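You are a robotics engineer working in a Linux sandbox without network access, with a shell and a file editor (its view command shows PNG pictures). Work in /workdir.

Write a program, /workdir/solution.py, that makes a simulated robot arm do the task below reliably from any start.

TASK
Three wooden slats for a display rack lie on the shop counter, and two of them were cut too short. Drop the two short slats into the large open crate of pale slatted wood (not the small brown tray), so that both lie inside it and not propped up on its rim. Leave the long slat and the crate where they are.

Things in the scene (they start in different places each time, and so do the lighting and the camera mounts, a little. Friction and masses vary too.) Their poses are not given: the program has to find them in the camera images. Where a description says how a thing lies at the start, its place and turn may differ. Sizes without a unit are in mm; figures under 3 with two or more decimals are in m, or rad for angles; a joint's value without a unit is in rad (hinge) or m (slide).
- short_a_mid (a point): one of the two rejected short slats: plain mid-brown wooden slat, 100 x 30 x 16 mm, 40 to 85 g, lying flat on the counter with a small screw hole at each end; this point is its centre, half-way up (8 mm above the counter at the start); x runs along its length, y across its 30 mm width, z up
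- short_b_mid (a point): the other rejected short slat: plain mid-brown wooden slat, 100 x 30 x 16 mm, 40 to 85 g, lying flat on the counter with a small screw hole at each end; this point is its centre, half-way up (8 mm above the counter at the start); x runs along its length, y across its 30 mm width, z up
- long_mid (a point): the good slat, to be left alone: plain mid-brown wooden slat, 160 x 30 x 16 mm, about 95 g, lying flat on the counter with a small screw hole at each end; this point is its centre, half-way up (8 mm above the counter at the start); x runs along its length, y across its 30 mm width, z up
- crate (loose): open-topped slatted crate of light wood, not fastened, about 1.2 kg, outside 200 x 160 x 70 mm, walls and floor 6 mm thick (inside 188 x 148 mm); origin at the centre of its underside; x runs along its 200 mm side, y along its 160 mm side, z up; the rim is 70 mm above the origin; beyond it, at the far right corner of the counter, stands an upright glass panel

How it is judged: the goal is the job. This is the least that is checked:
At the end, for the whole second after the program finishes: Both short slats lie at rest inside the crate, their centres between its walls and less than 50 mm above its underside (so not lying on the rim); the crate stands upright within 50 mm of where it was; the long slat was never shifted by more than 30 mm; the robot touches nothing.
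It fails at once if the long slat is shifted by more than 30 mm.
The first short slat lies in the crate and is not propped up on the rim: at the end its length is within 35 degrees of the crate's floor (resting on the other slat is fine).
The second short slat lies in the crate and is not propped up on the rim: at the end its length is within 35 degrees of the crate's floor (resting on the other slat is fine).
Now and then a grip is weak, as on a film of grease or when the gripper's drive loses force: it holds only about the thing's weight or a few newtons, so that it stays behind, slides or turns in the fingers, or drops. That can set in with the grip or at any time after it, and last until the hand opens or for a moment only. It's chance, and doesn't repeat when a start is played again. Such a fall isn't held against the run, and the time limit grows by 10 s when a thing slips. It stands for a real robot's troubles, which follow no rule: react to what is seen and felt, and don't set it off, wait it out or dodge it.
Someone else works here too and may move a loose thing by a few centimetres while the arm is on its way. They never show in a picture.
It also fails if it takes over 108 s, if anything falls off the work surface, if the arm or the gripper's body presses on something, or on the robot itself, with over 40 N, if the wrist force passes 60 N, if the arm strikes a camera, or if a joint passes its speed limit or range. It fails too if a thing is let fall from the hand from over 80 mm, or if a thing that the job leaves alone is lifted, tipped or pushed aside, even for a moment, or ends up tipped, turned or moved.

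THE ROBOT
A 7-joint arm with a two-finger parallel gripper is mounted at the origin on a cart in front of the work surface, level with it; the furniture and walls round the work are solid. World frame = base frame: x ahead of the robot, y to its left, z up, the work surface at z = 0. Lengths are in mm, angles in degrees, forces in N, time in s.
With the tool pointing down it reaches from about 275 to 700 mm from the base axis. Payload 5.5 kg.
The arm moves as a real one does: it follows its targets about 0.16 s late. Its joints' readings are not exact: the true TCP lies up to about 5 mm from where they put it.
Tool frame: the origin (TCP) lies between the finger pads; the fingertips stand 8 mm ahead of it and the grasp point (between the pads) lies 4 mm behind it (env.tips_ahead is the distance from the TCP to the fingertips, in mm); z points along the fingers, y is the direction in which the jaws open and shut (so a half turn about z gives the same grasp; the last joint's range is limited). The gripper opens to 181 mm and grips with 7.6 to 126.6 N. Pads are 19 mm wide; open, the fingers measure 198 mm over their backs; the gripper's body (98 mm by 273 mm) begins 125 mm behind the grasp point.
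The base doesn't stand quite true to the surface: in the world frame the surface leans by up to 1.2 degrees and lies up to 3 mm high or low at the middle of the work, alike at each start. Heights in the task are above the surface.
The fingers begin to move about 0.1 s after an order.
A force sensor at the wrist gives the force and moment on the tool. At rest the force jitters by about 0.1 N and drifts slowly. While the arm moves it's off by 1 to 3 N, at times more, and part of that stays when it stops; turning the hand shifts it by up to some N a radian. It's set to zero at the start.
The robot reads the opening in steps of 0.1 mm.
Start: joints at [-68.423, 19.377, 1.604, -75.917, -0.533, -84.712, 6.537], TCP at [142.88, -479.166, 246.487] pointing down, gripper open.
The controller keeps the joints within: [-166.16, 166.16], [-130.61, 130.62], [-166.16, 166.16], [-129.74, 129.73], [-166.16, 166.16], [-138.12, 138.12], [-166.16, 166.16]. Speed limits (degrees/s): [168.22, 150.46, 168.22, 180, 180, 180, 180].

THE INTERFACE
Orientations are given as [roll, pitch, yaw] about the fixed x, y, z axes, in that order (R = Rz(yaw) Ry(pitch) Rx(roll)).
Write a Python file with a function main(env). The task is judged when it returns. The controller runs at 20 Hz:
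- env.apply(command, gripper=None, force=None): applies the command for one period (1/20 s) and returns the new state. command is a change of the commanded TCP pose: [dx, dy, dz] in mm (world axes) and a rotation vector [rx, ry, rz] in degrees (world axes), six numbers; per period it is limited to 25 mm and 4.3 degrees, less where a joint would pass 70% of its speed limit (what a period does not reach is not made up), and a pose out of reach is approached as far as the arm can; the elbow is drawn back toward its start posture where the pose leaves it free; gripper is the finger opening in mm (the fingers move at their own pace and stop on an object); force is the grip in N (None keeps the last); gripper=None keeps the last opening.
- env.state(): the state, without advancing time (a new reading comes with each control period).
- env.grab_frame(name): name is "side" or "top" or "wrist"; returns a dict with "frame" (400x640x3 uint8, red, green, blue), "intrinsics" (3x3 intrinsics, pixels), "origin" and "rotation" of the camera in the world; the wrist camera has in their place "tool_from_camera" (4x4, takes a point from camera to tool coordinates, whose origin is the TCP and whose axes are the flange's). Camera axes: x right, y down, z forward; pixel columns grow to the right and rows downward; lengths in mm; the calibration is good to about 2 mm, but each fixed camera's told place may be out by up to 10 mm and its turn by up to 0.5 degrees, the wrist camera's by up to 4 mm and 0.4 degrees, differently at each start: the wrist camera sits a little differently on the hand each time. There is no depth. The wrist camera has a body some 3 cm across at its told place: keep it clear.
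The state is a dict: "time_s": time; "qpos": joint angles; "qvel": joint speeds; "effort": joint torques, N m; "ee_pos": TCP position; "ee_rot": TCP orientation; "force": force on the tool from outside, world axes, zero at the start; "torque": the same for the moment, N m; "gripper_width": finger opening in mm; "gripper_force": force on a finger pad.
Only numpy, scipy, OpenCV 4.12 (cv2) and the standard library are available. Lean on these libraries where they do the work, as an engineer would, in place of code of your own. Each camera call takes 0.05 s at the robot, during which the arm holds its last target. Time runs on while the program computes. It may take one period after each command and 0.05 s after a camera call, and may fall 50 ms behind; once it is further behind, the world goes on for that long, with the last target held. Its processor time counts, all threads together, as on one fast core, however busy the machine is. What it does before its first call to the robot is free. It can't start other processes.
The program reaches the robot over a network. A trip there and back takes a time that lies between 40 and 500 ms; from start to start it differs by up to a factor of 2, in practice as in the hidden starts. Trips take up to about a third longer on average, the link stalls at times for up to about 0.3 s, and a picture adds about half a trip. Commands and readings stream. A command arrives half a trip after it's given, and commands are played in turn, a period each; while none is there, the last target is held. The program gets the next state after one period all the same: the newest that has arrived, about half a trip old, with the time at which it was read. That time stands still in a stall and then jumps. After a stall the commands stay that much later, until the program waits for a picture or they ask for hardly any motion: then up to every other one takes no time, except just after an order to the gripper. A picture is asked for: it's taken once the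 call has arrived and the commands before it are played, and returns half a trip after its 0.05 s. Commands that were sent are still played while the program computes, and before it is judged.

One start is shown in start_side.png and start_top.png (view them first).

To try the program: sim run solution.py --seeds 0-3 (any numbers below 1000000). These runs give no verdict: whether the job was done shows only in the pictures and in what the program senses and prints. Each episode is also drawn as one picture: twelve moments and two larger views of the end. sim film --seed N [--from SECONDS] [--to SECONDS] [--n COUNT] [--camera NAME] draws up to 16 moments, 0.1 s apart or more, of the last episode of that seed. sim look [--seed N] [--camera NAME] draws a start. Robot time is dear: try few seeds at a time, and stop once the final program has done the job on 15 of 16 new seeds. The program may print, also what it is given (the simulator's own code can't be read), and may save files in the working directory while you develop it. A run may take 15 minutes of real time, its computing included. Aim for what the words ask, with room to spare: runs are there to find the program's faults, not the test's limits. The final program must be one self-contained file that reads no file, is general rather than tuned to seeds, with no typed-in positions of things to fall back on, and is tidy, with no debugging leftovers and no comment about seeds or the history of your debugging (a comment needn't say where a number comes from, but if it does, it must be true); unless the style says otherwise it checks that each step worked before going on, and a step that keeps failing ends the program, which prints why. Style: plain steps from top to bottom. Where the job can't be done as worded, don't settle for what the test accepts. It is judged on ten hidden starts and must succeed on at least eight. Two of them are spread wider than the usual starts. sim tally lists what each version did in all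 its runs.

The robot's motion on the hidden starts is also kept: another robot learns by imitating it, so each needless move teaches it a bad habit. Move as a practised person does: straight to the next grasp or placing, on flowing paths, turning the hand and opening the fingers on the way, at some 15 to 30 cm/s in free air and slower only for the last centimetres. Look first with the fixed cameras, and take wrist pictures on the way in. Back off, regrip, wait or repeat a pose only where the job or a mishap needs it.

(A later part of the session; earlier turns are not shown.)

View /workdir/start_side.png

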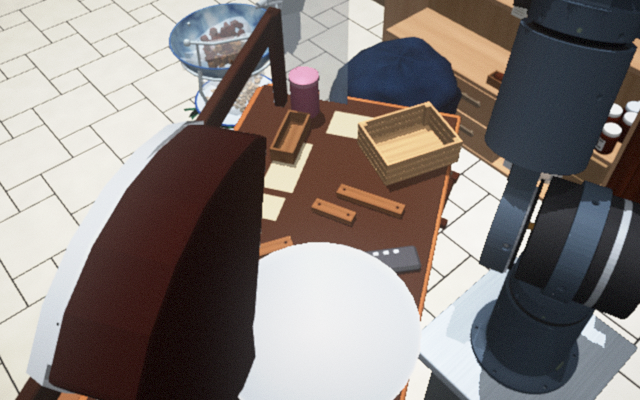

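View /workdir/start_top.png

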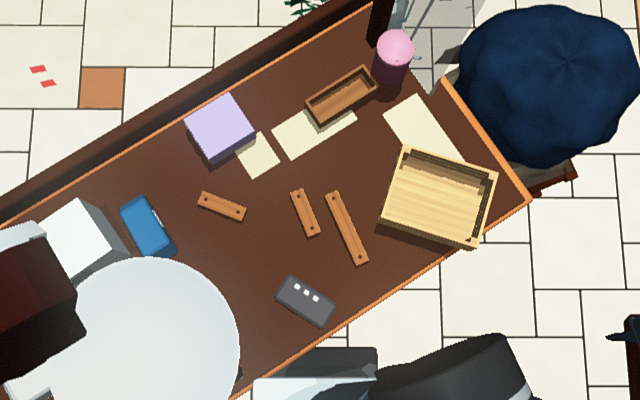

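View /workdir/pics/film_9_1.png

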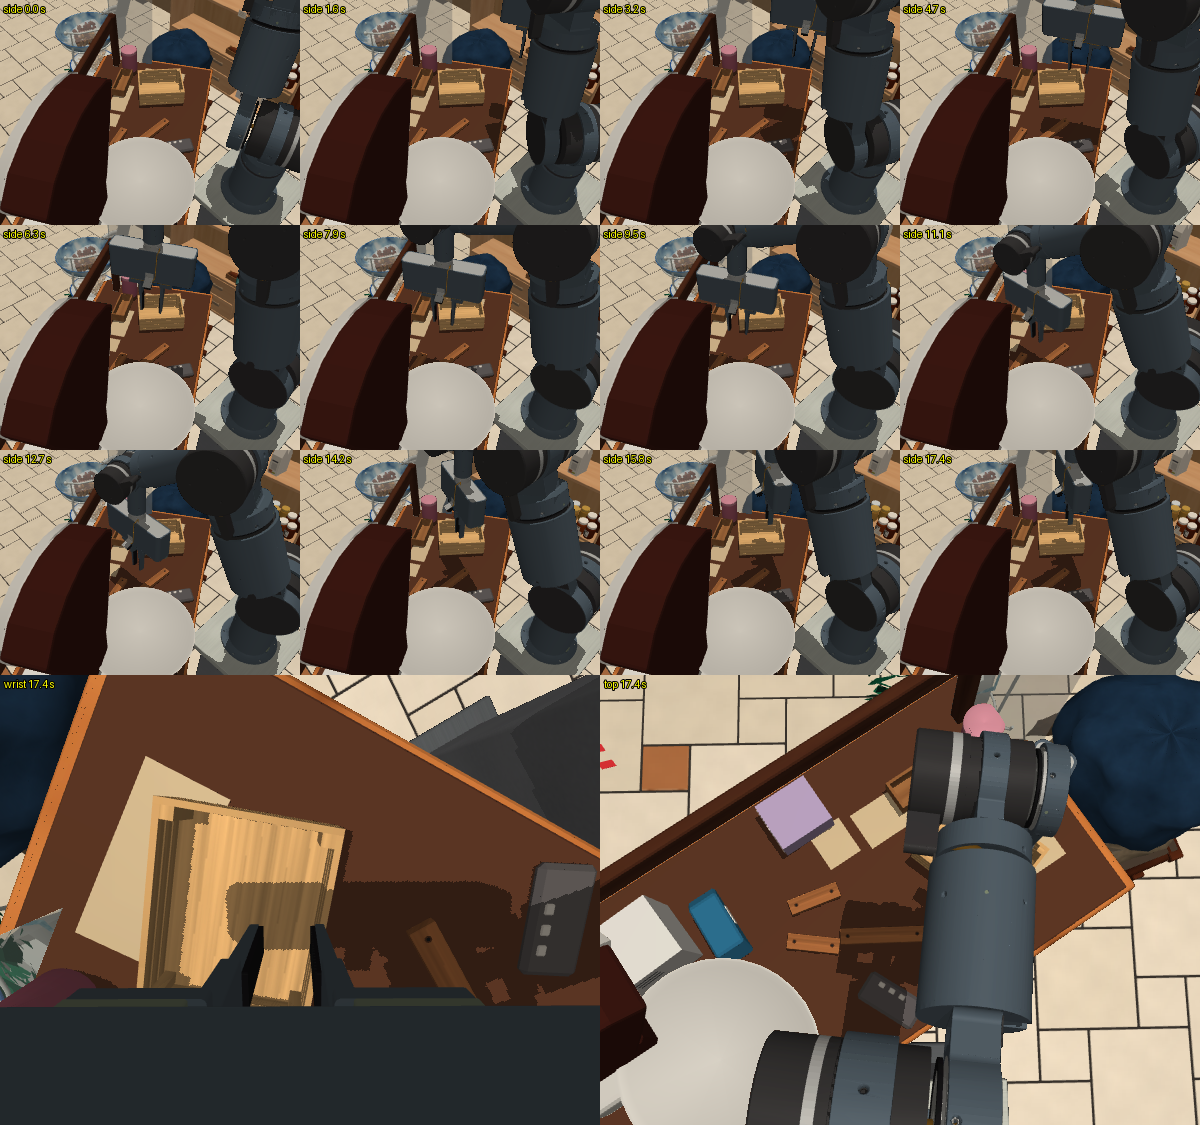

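```bash
cd /workdir; python3 -c "
import pickle,cv2,numpy as np
d=pickle.load(open('data/c3.pk','rb'))
def crop(im,x0,y0,x1,y1,s):
    c=cv2.resize(((im[y0:y1,x0:x1,::-1]/255)**.65*255).astype('u1'),None,fx=s,fy=s,interpolation=cv2.INTER_CUBIC)
    for x in range(x0,x1,20): cv2.line(c,((x-x0)*s,0),((x-x0)*s,8),(0,0,255));cv2.putText(c,str(x),((x-x0)*s,20),0,.4,(0,0,255))
    for y in range(y0,y1,20): cv2.line(c,(0,(y-y0)*s),(8,(y-y0)*s),(0,0,255));cv2.putText(c,str(y),(10,(y-y0)*s),0,.4,(0,0,255))
    return c
cv2.imwrite('m.png',crop(d['top']['frame'],0,0,500,300,3));cv2.imwrite('m2.png',crop(d['side']['frame'],160,0,460,200,5))"
```

View /workdir/m.png

View /workdir/m2.png

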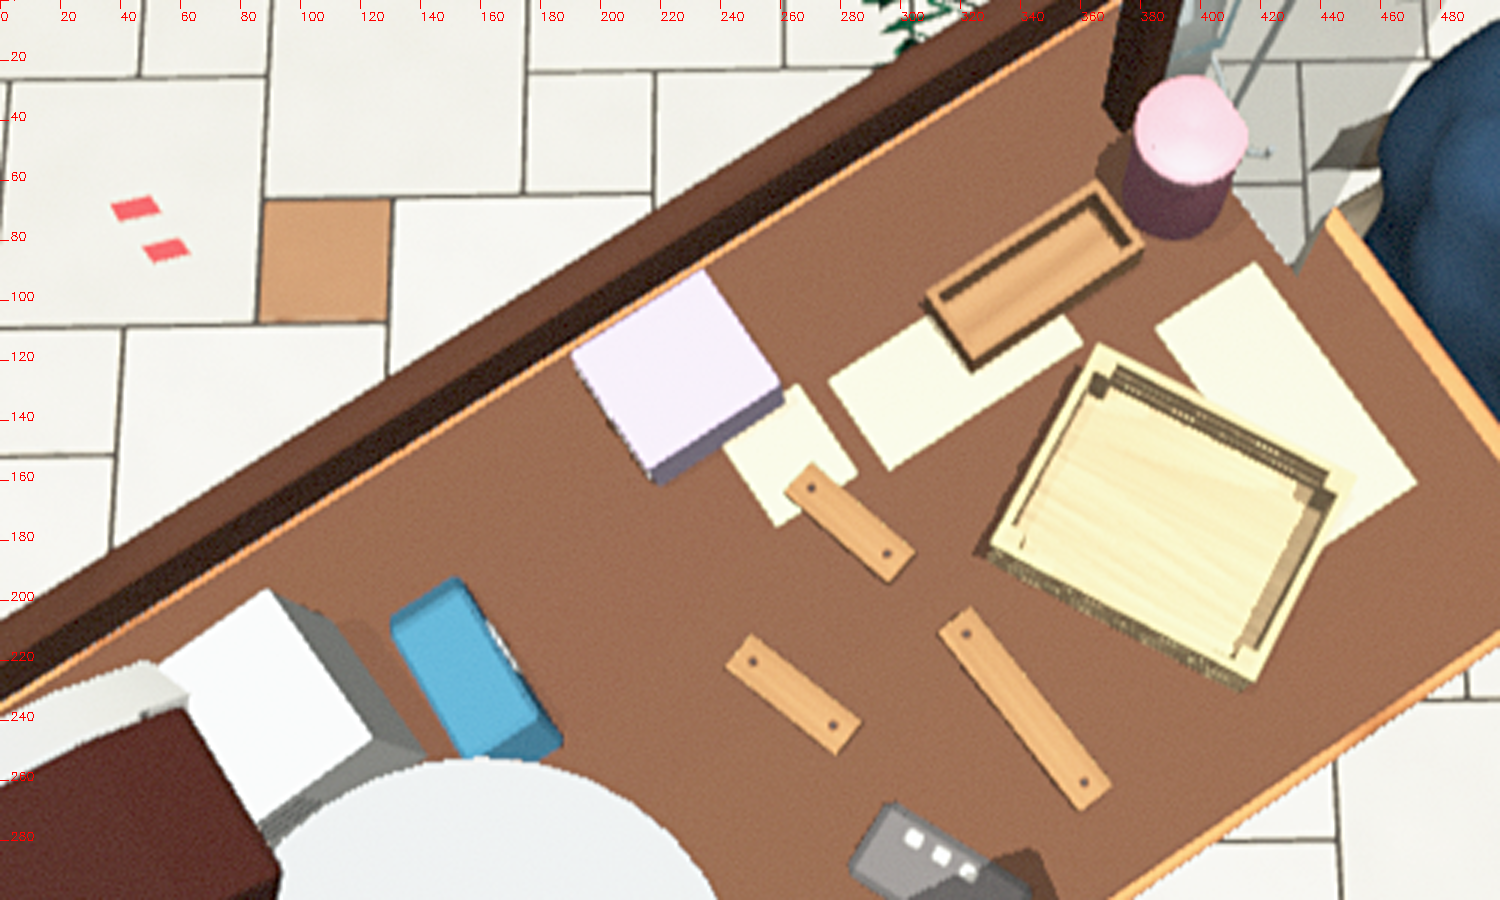

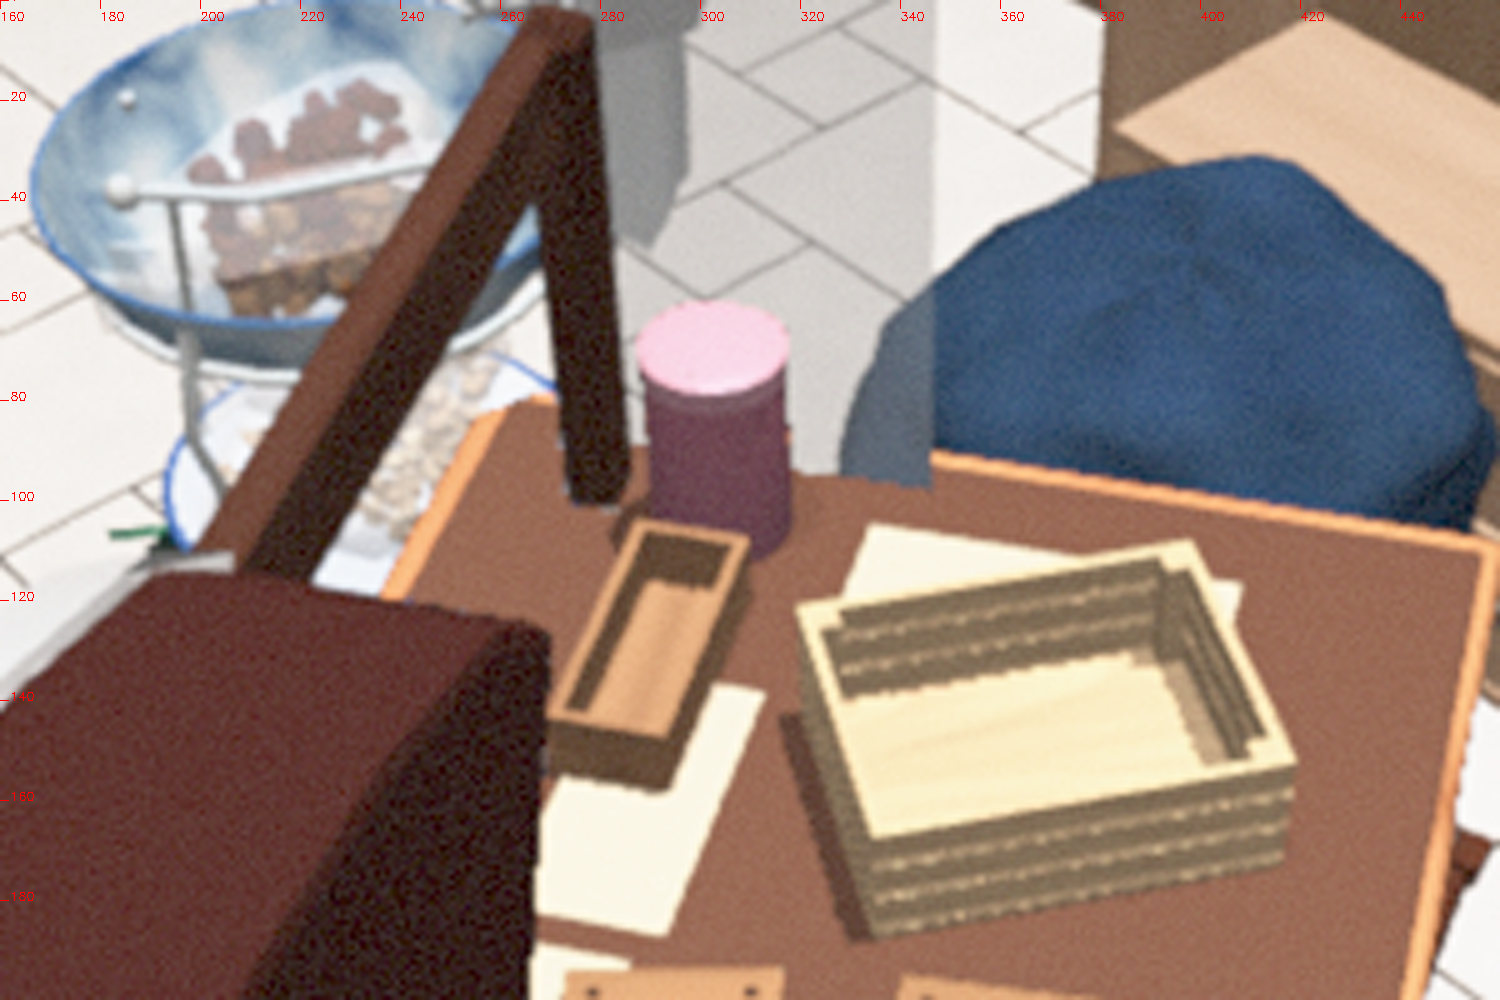

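```bash
cd /workdir; cat > tri.py <<'E'
import pickle,numpy as np
from scipy.spatial.transform import Rotation as Ro
np.set_printoptions(precision=0,suppress=True)
d=pickle.load(open('data/c3.pk','rb'))
def ray(n,u,v):
    f=d[n];R=Ro.from_euler('xyz',f['rotation'],degrees=True).as_matrix()
    r=R@np.linalg.inv(f['intrinsics'])@[u,v,1];return f['origin'],r/np.linalg.norm(r)
T=lambda x,y:ray('top',x/3,y/3); S=lambda x,y:ray('side',160+x/5,y/5)
def tri(*rs):
    A=sum(np.eye(3)-np.outer(r,r) for o,r in rs);return np.linalg.solve(A,sum((np.eye(3)-np.outer(r,r))@o for o,r in rs))
def z(r,h):return r[0]+r[1]*(h-r[0][2])/r[1][2]
def pl(r,a,b):
    n=np.cross(a[1],b[1]);return r[0]+r[1]*((a[0]-r[0])@n/(r[1]@n))
def vert(base,r):
    t=(base[:2]-r[0][:2])@r[1][:2]/(r[1][:2]@r[1][:2]);return r[0]+t*r[1]
print('jar top',tri(T(1192,128),S(713,346)), z(T(1248,128),130))
print('rail near top edge',[pl(S(*p),T(0,660),T(1050,0)) for p in[(550,50),(245,560)]])
print('rail near bottom edge',[pl(S(*p),T(0,695),T(1100,0)) for p in[(535,200),(305,575)]])
print('glass',z(T(1297,272),0),z(S(932,490),0),z(T(1230,195),0))
b=z(T(658,486),0);print('purple',b,vert(b,T(650,468)));h=vert(b,T(650,468))[2]
print([z(T(*p),h) for p in[(650,468),(780,382),(703,268),(572,354)]])
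b=z(T(563,742),0);t=vert(b,T(540,712));print('blue',b,t,[z(T(*p),t[2]) for p in[(540,712),(458,578),(390,622),(462,755)]])
b=z(T(428,755),0);t=vert(b,T(373,738));print('white',b,t,z(T(268,590),t[2]))
print('tray',tri(T(972,358),S(668,738)),tri(T(1143,243),S(748,538)),tri(T(925,292),S(550,715)),tri(T(1098,180),S(635,520)))
print('crate',tri(T(1098,343),S(797,605)),tri(T(990,545),S(872,836)),tri(T(1255,683),S(1297,760)))
print('scale',z(T(186,708),400),z(T(282,870),400))
E
python3 tri.py
```

```text
jar top [ 800. -124.  113.] [ 790. -161.  130.]
rail near top edge [array([822., -51., 300.]), array([647., 237., 277.])]
rail near bottom edge [array([827., -38., 225.]), array([666., 202., 237.])]
glass [ 733. -216.    0.] [ 744. -224.   -0.] [ 793. -170.   -0.]
purple [581. 250.   0.] [582. 248.  54.]
[array([582., 248.,  54.]), array([641., 159.,  54.]), array([724., 212.,  54.]), array([664., 302.,  54.])]
blue [400. 315.   0.] [410. 310. 113.] [array([410., 310., 113.]), array([498., 364., 113.]), array([470., 407., 113.]), array([383., 359., 113.])]
white [393. 409.   0.] [393. 409. 139.] [488. 477. 139.]
tray [663.  25.  33.] [746. -98.  36.] [712.  58.  34.] [796. -66.  34.]
crate [663. -60.  67.] [523.  18.  68.] [ 425. -156.   74.]
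scale [385. 428. 400.] [306. 379. 400.]
```

```bash
cd /workdir; mkdir -p looks; for s in $(seq 100 159); do p=$(sim look --seed $s --camera top | awk '{print $2}'); mv $p looks/$s.png; done; python3 -c "
import cv2,numpy as np
for n,a in(('m.png',100),('m2.png',130)):
  im=[cv2.imread(f'looks/{i}.png')[50:320,150:550] for i in range(a,a+30)]
  cv2.imwrite(n,np.vstack([np.hstack(im[i:i+5]) for i in range(0,30,5)]))"; sim film --seed 1 --from 12.4 --to 12.5 --n 1 --camera side
```

View /workdir/m.png

View /workdir/m2.png

```text
picture: /workdir/pics/part_0_1.png
```

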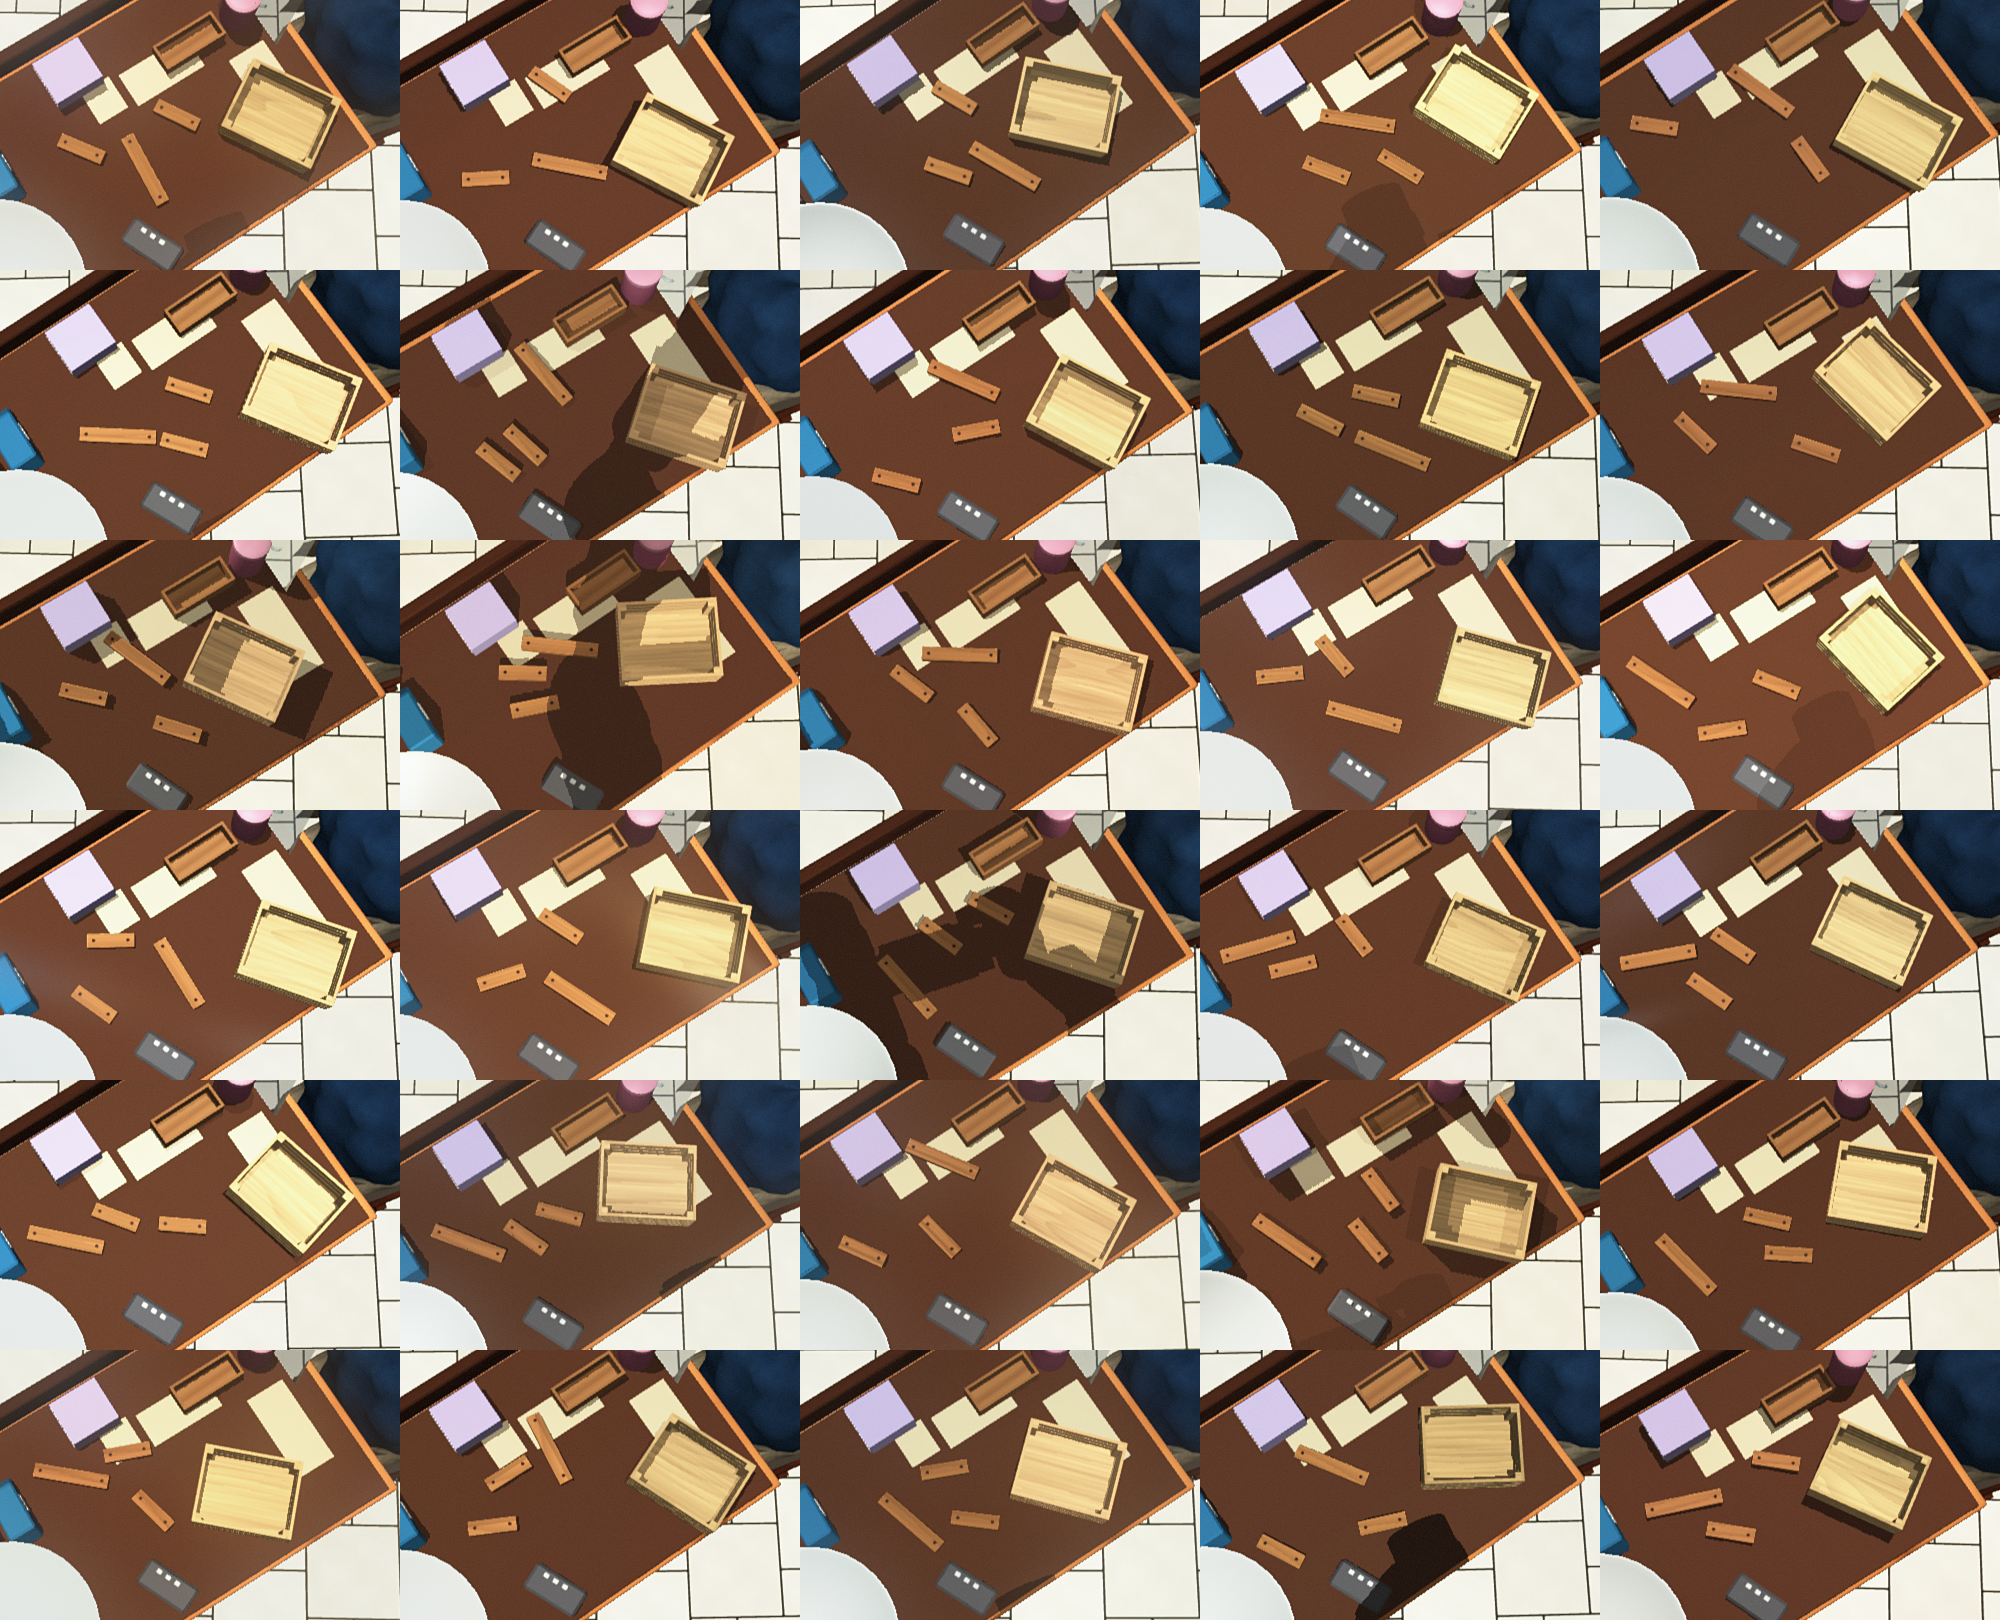

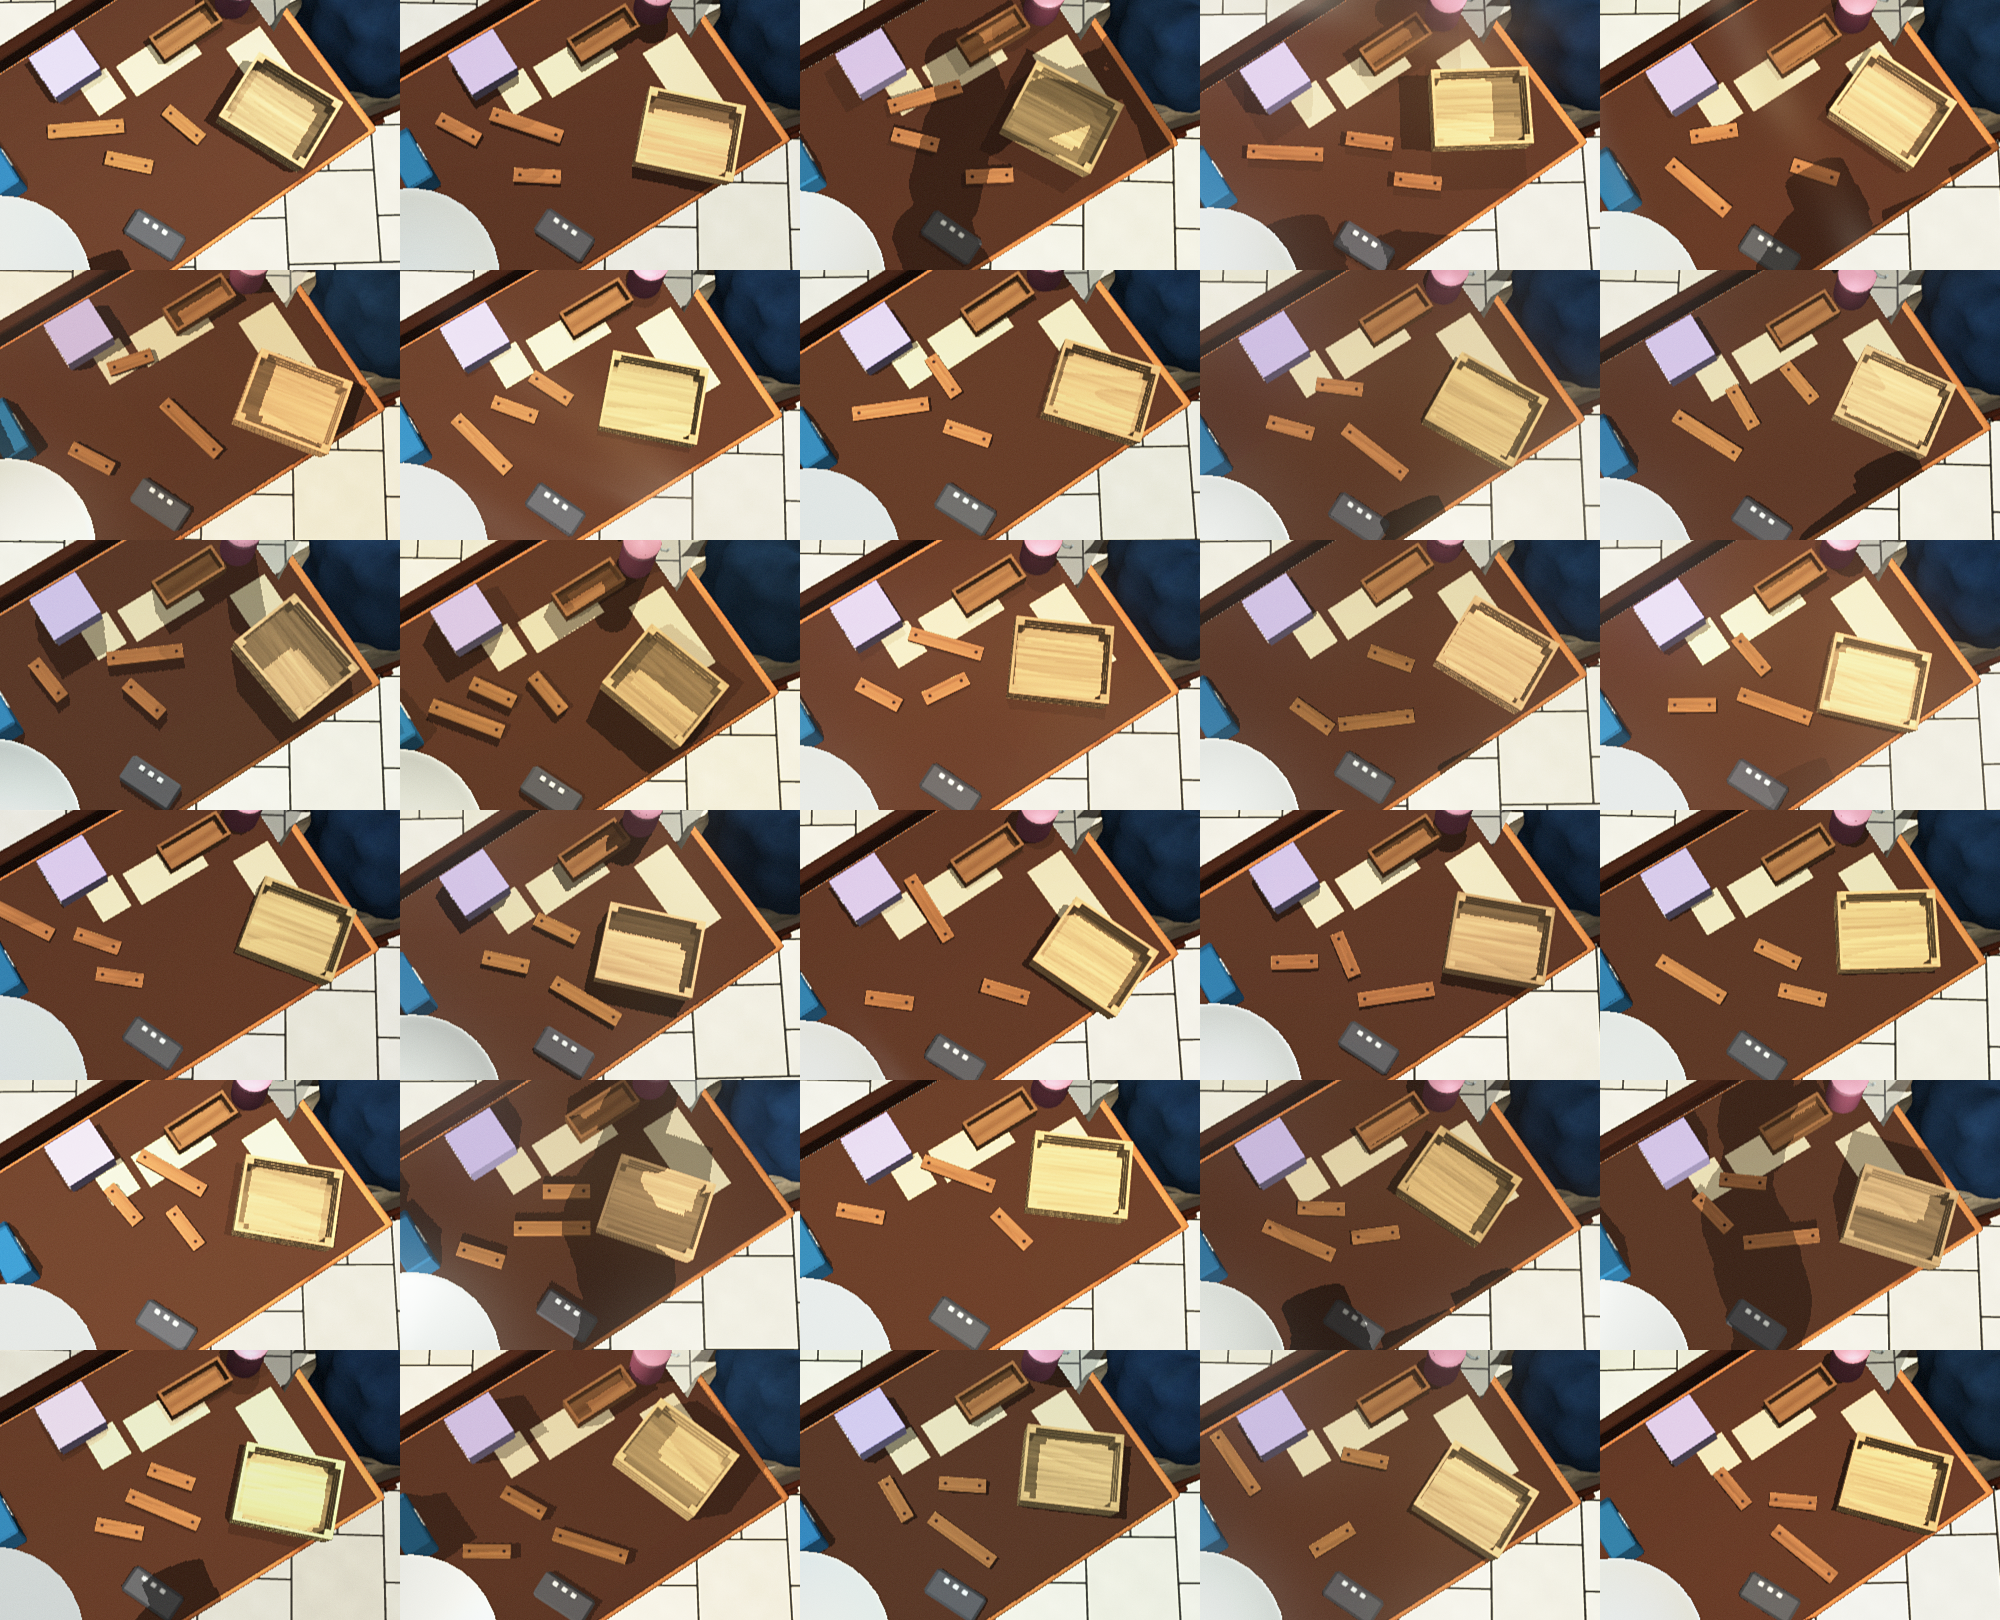

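```bash
cd /workdir; cat > ft.py <<'E'
import cv2,numpy as np,pickle
o,l=pickle.load(open('sv.pk','rb'))
ims=[cv2.imread(f'looks/{i}.png')[50:320,150:550,::-1] for i in(111,117,151,154,155,133)]+[o[k]['wrist']['frame'][30:300,150:550] for k in(2,4)]
rows=[]
for im in ims:
    f=np.log(cv2.GaussianBlur(im.astype('f4'),(0,0),.8)+2)
    a=f[...,1]-f[...,2];b=f[...,0]-f[...,1];c=f[...,0]-f[...,2]
    cm=lambda v,lo,hi:cv2.applyColorMap(np.clip((v-lo)/(hi-lo)*255,0,255).astype('u1'),cv2.COLORMAP_TURBO)
    rows.append(np.hstack([im[...,::-1],cm(a,0,1),cm(b,0,1),cm(a-b,-.5,.5)]))
cv2.imwrite('m.png',np.vstack(rows))
E
python3 ft.py
```

View /workdir/m.png

View /workdir/pics/part_0_1.png

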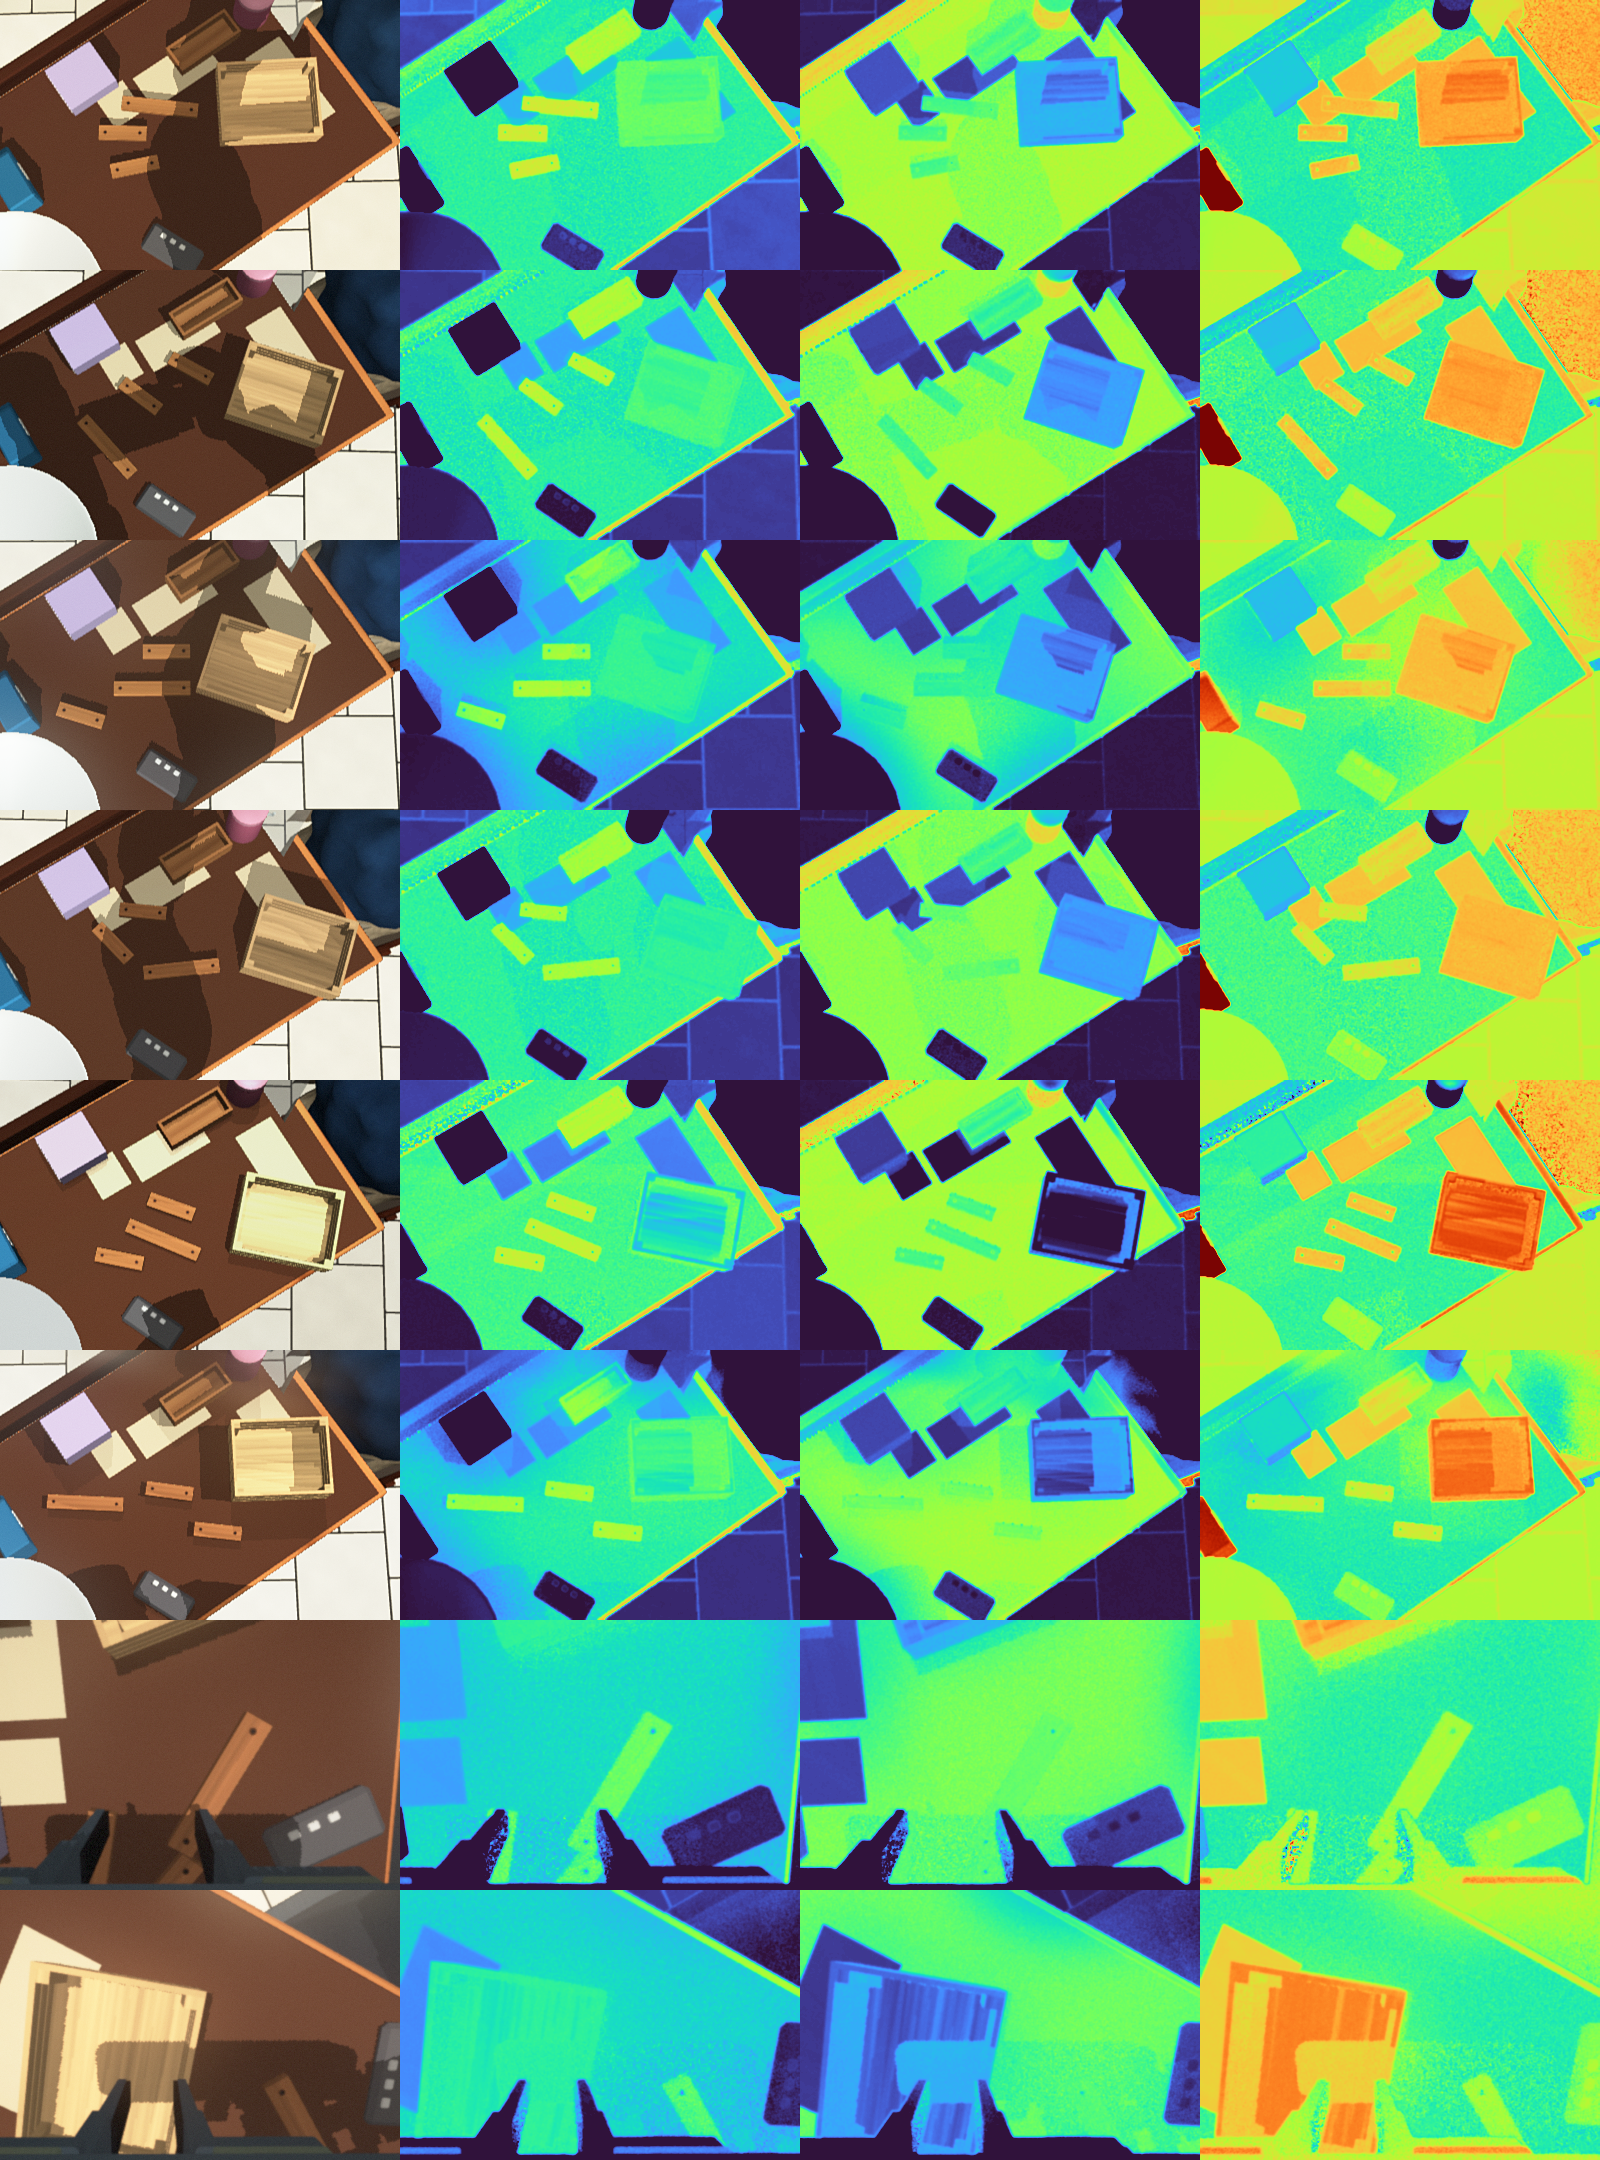

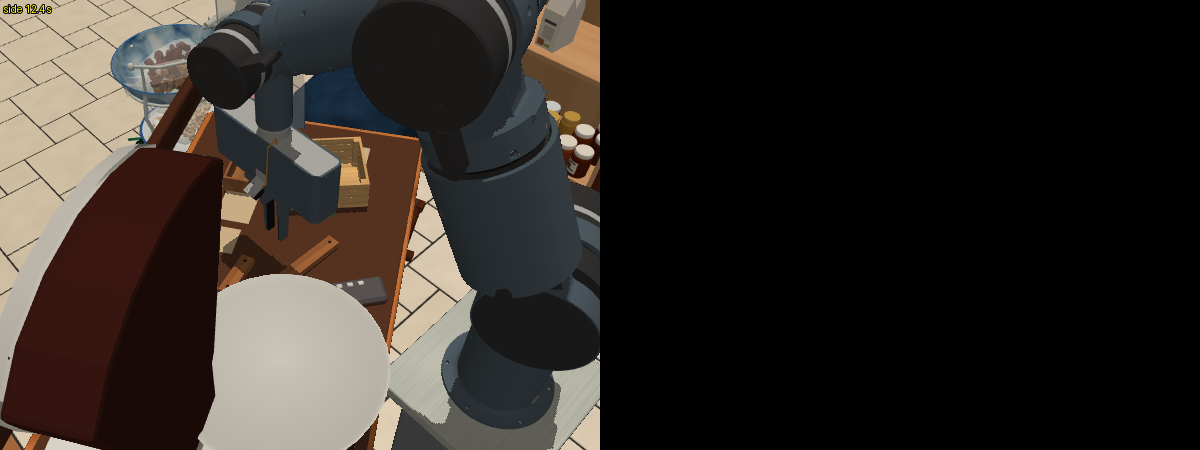

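```bash
cd /workdir; python3 -c "
import pickle,cv2,numpy as np
rows=[]
for k in range(8):
    d=pickle.load(open(f'data/c{k}.pk','rb'));f=d['wrist'];T=np.linalg.inv(f['tool_from_camera']);K=f['intrinsics']
    im=cv2.resize(((f['frame'][:,:,::-1]/255)**.6*255).astype('u1'),None,fx=4,fy=4,interpolation=cv2.INTER_CUBIC)
    pr=lambda p:(lambda q:tuple(((q[:2]/q[2]+.5)*4).astype(int)))(K@(T@[*p,1])[:3])
    for s in(-1,1):
      for x,y in((9.5,90.5),(9.5,99),(-9.5,90.5)):
        for z in(8,-20,-60): cv2.circle(im,pr((x,s*y,z)),2,(0,0,255),-1)
    rows.append(np.hstack([im[780:1220,160:760],im[780:1220,1660:2260]]))
cv2.imwrite('m.png',np.vstack(rows[:4]))"
```

View /workdir/m.png

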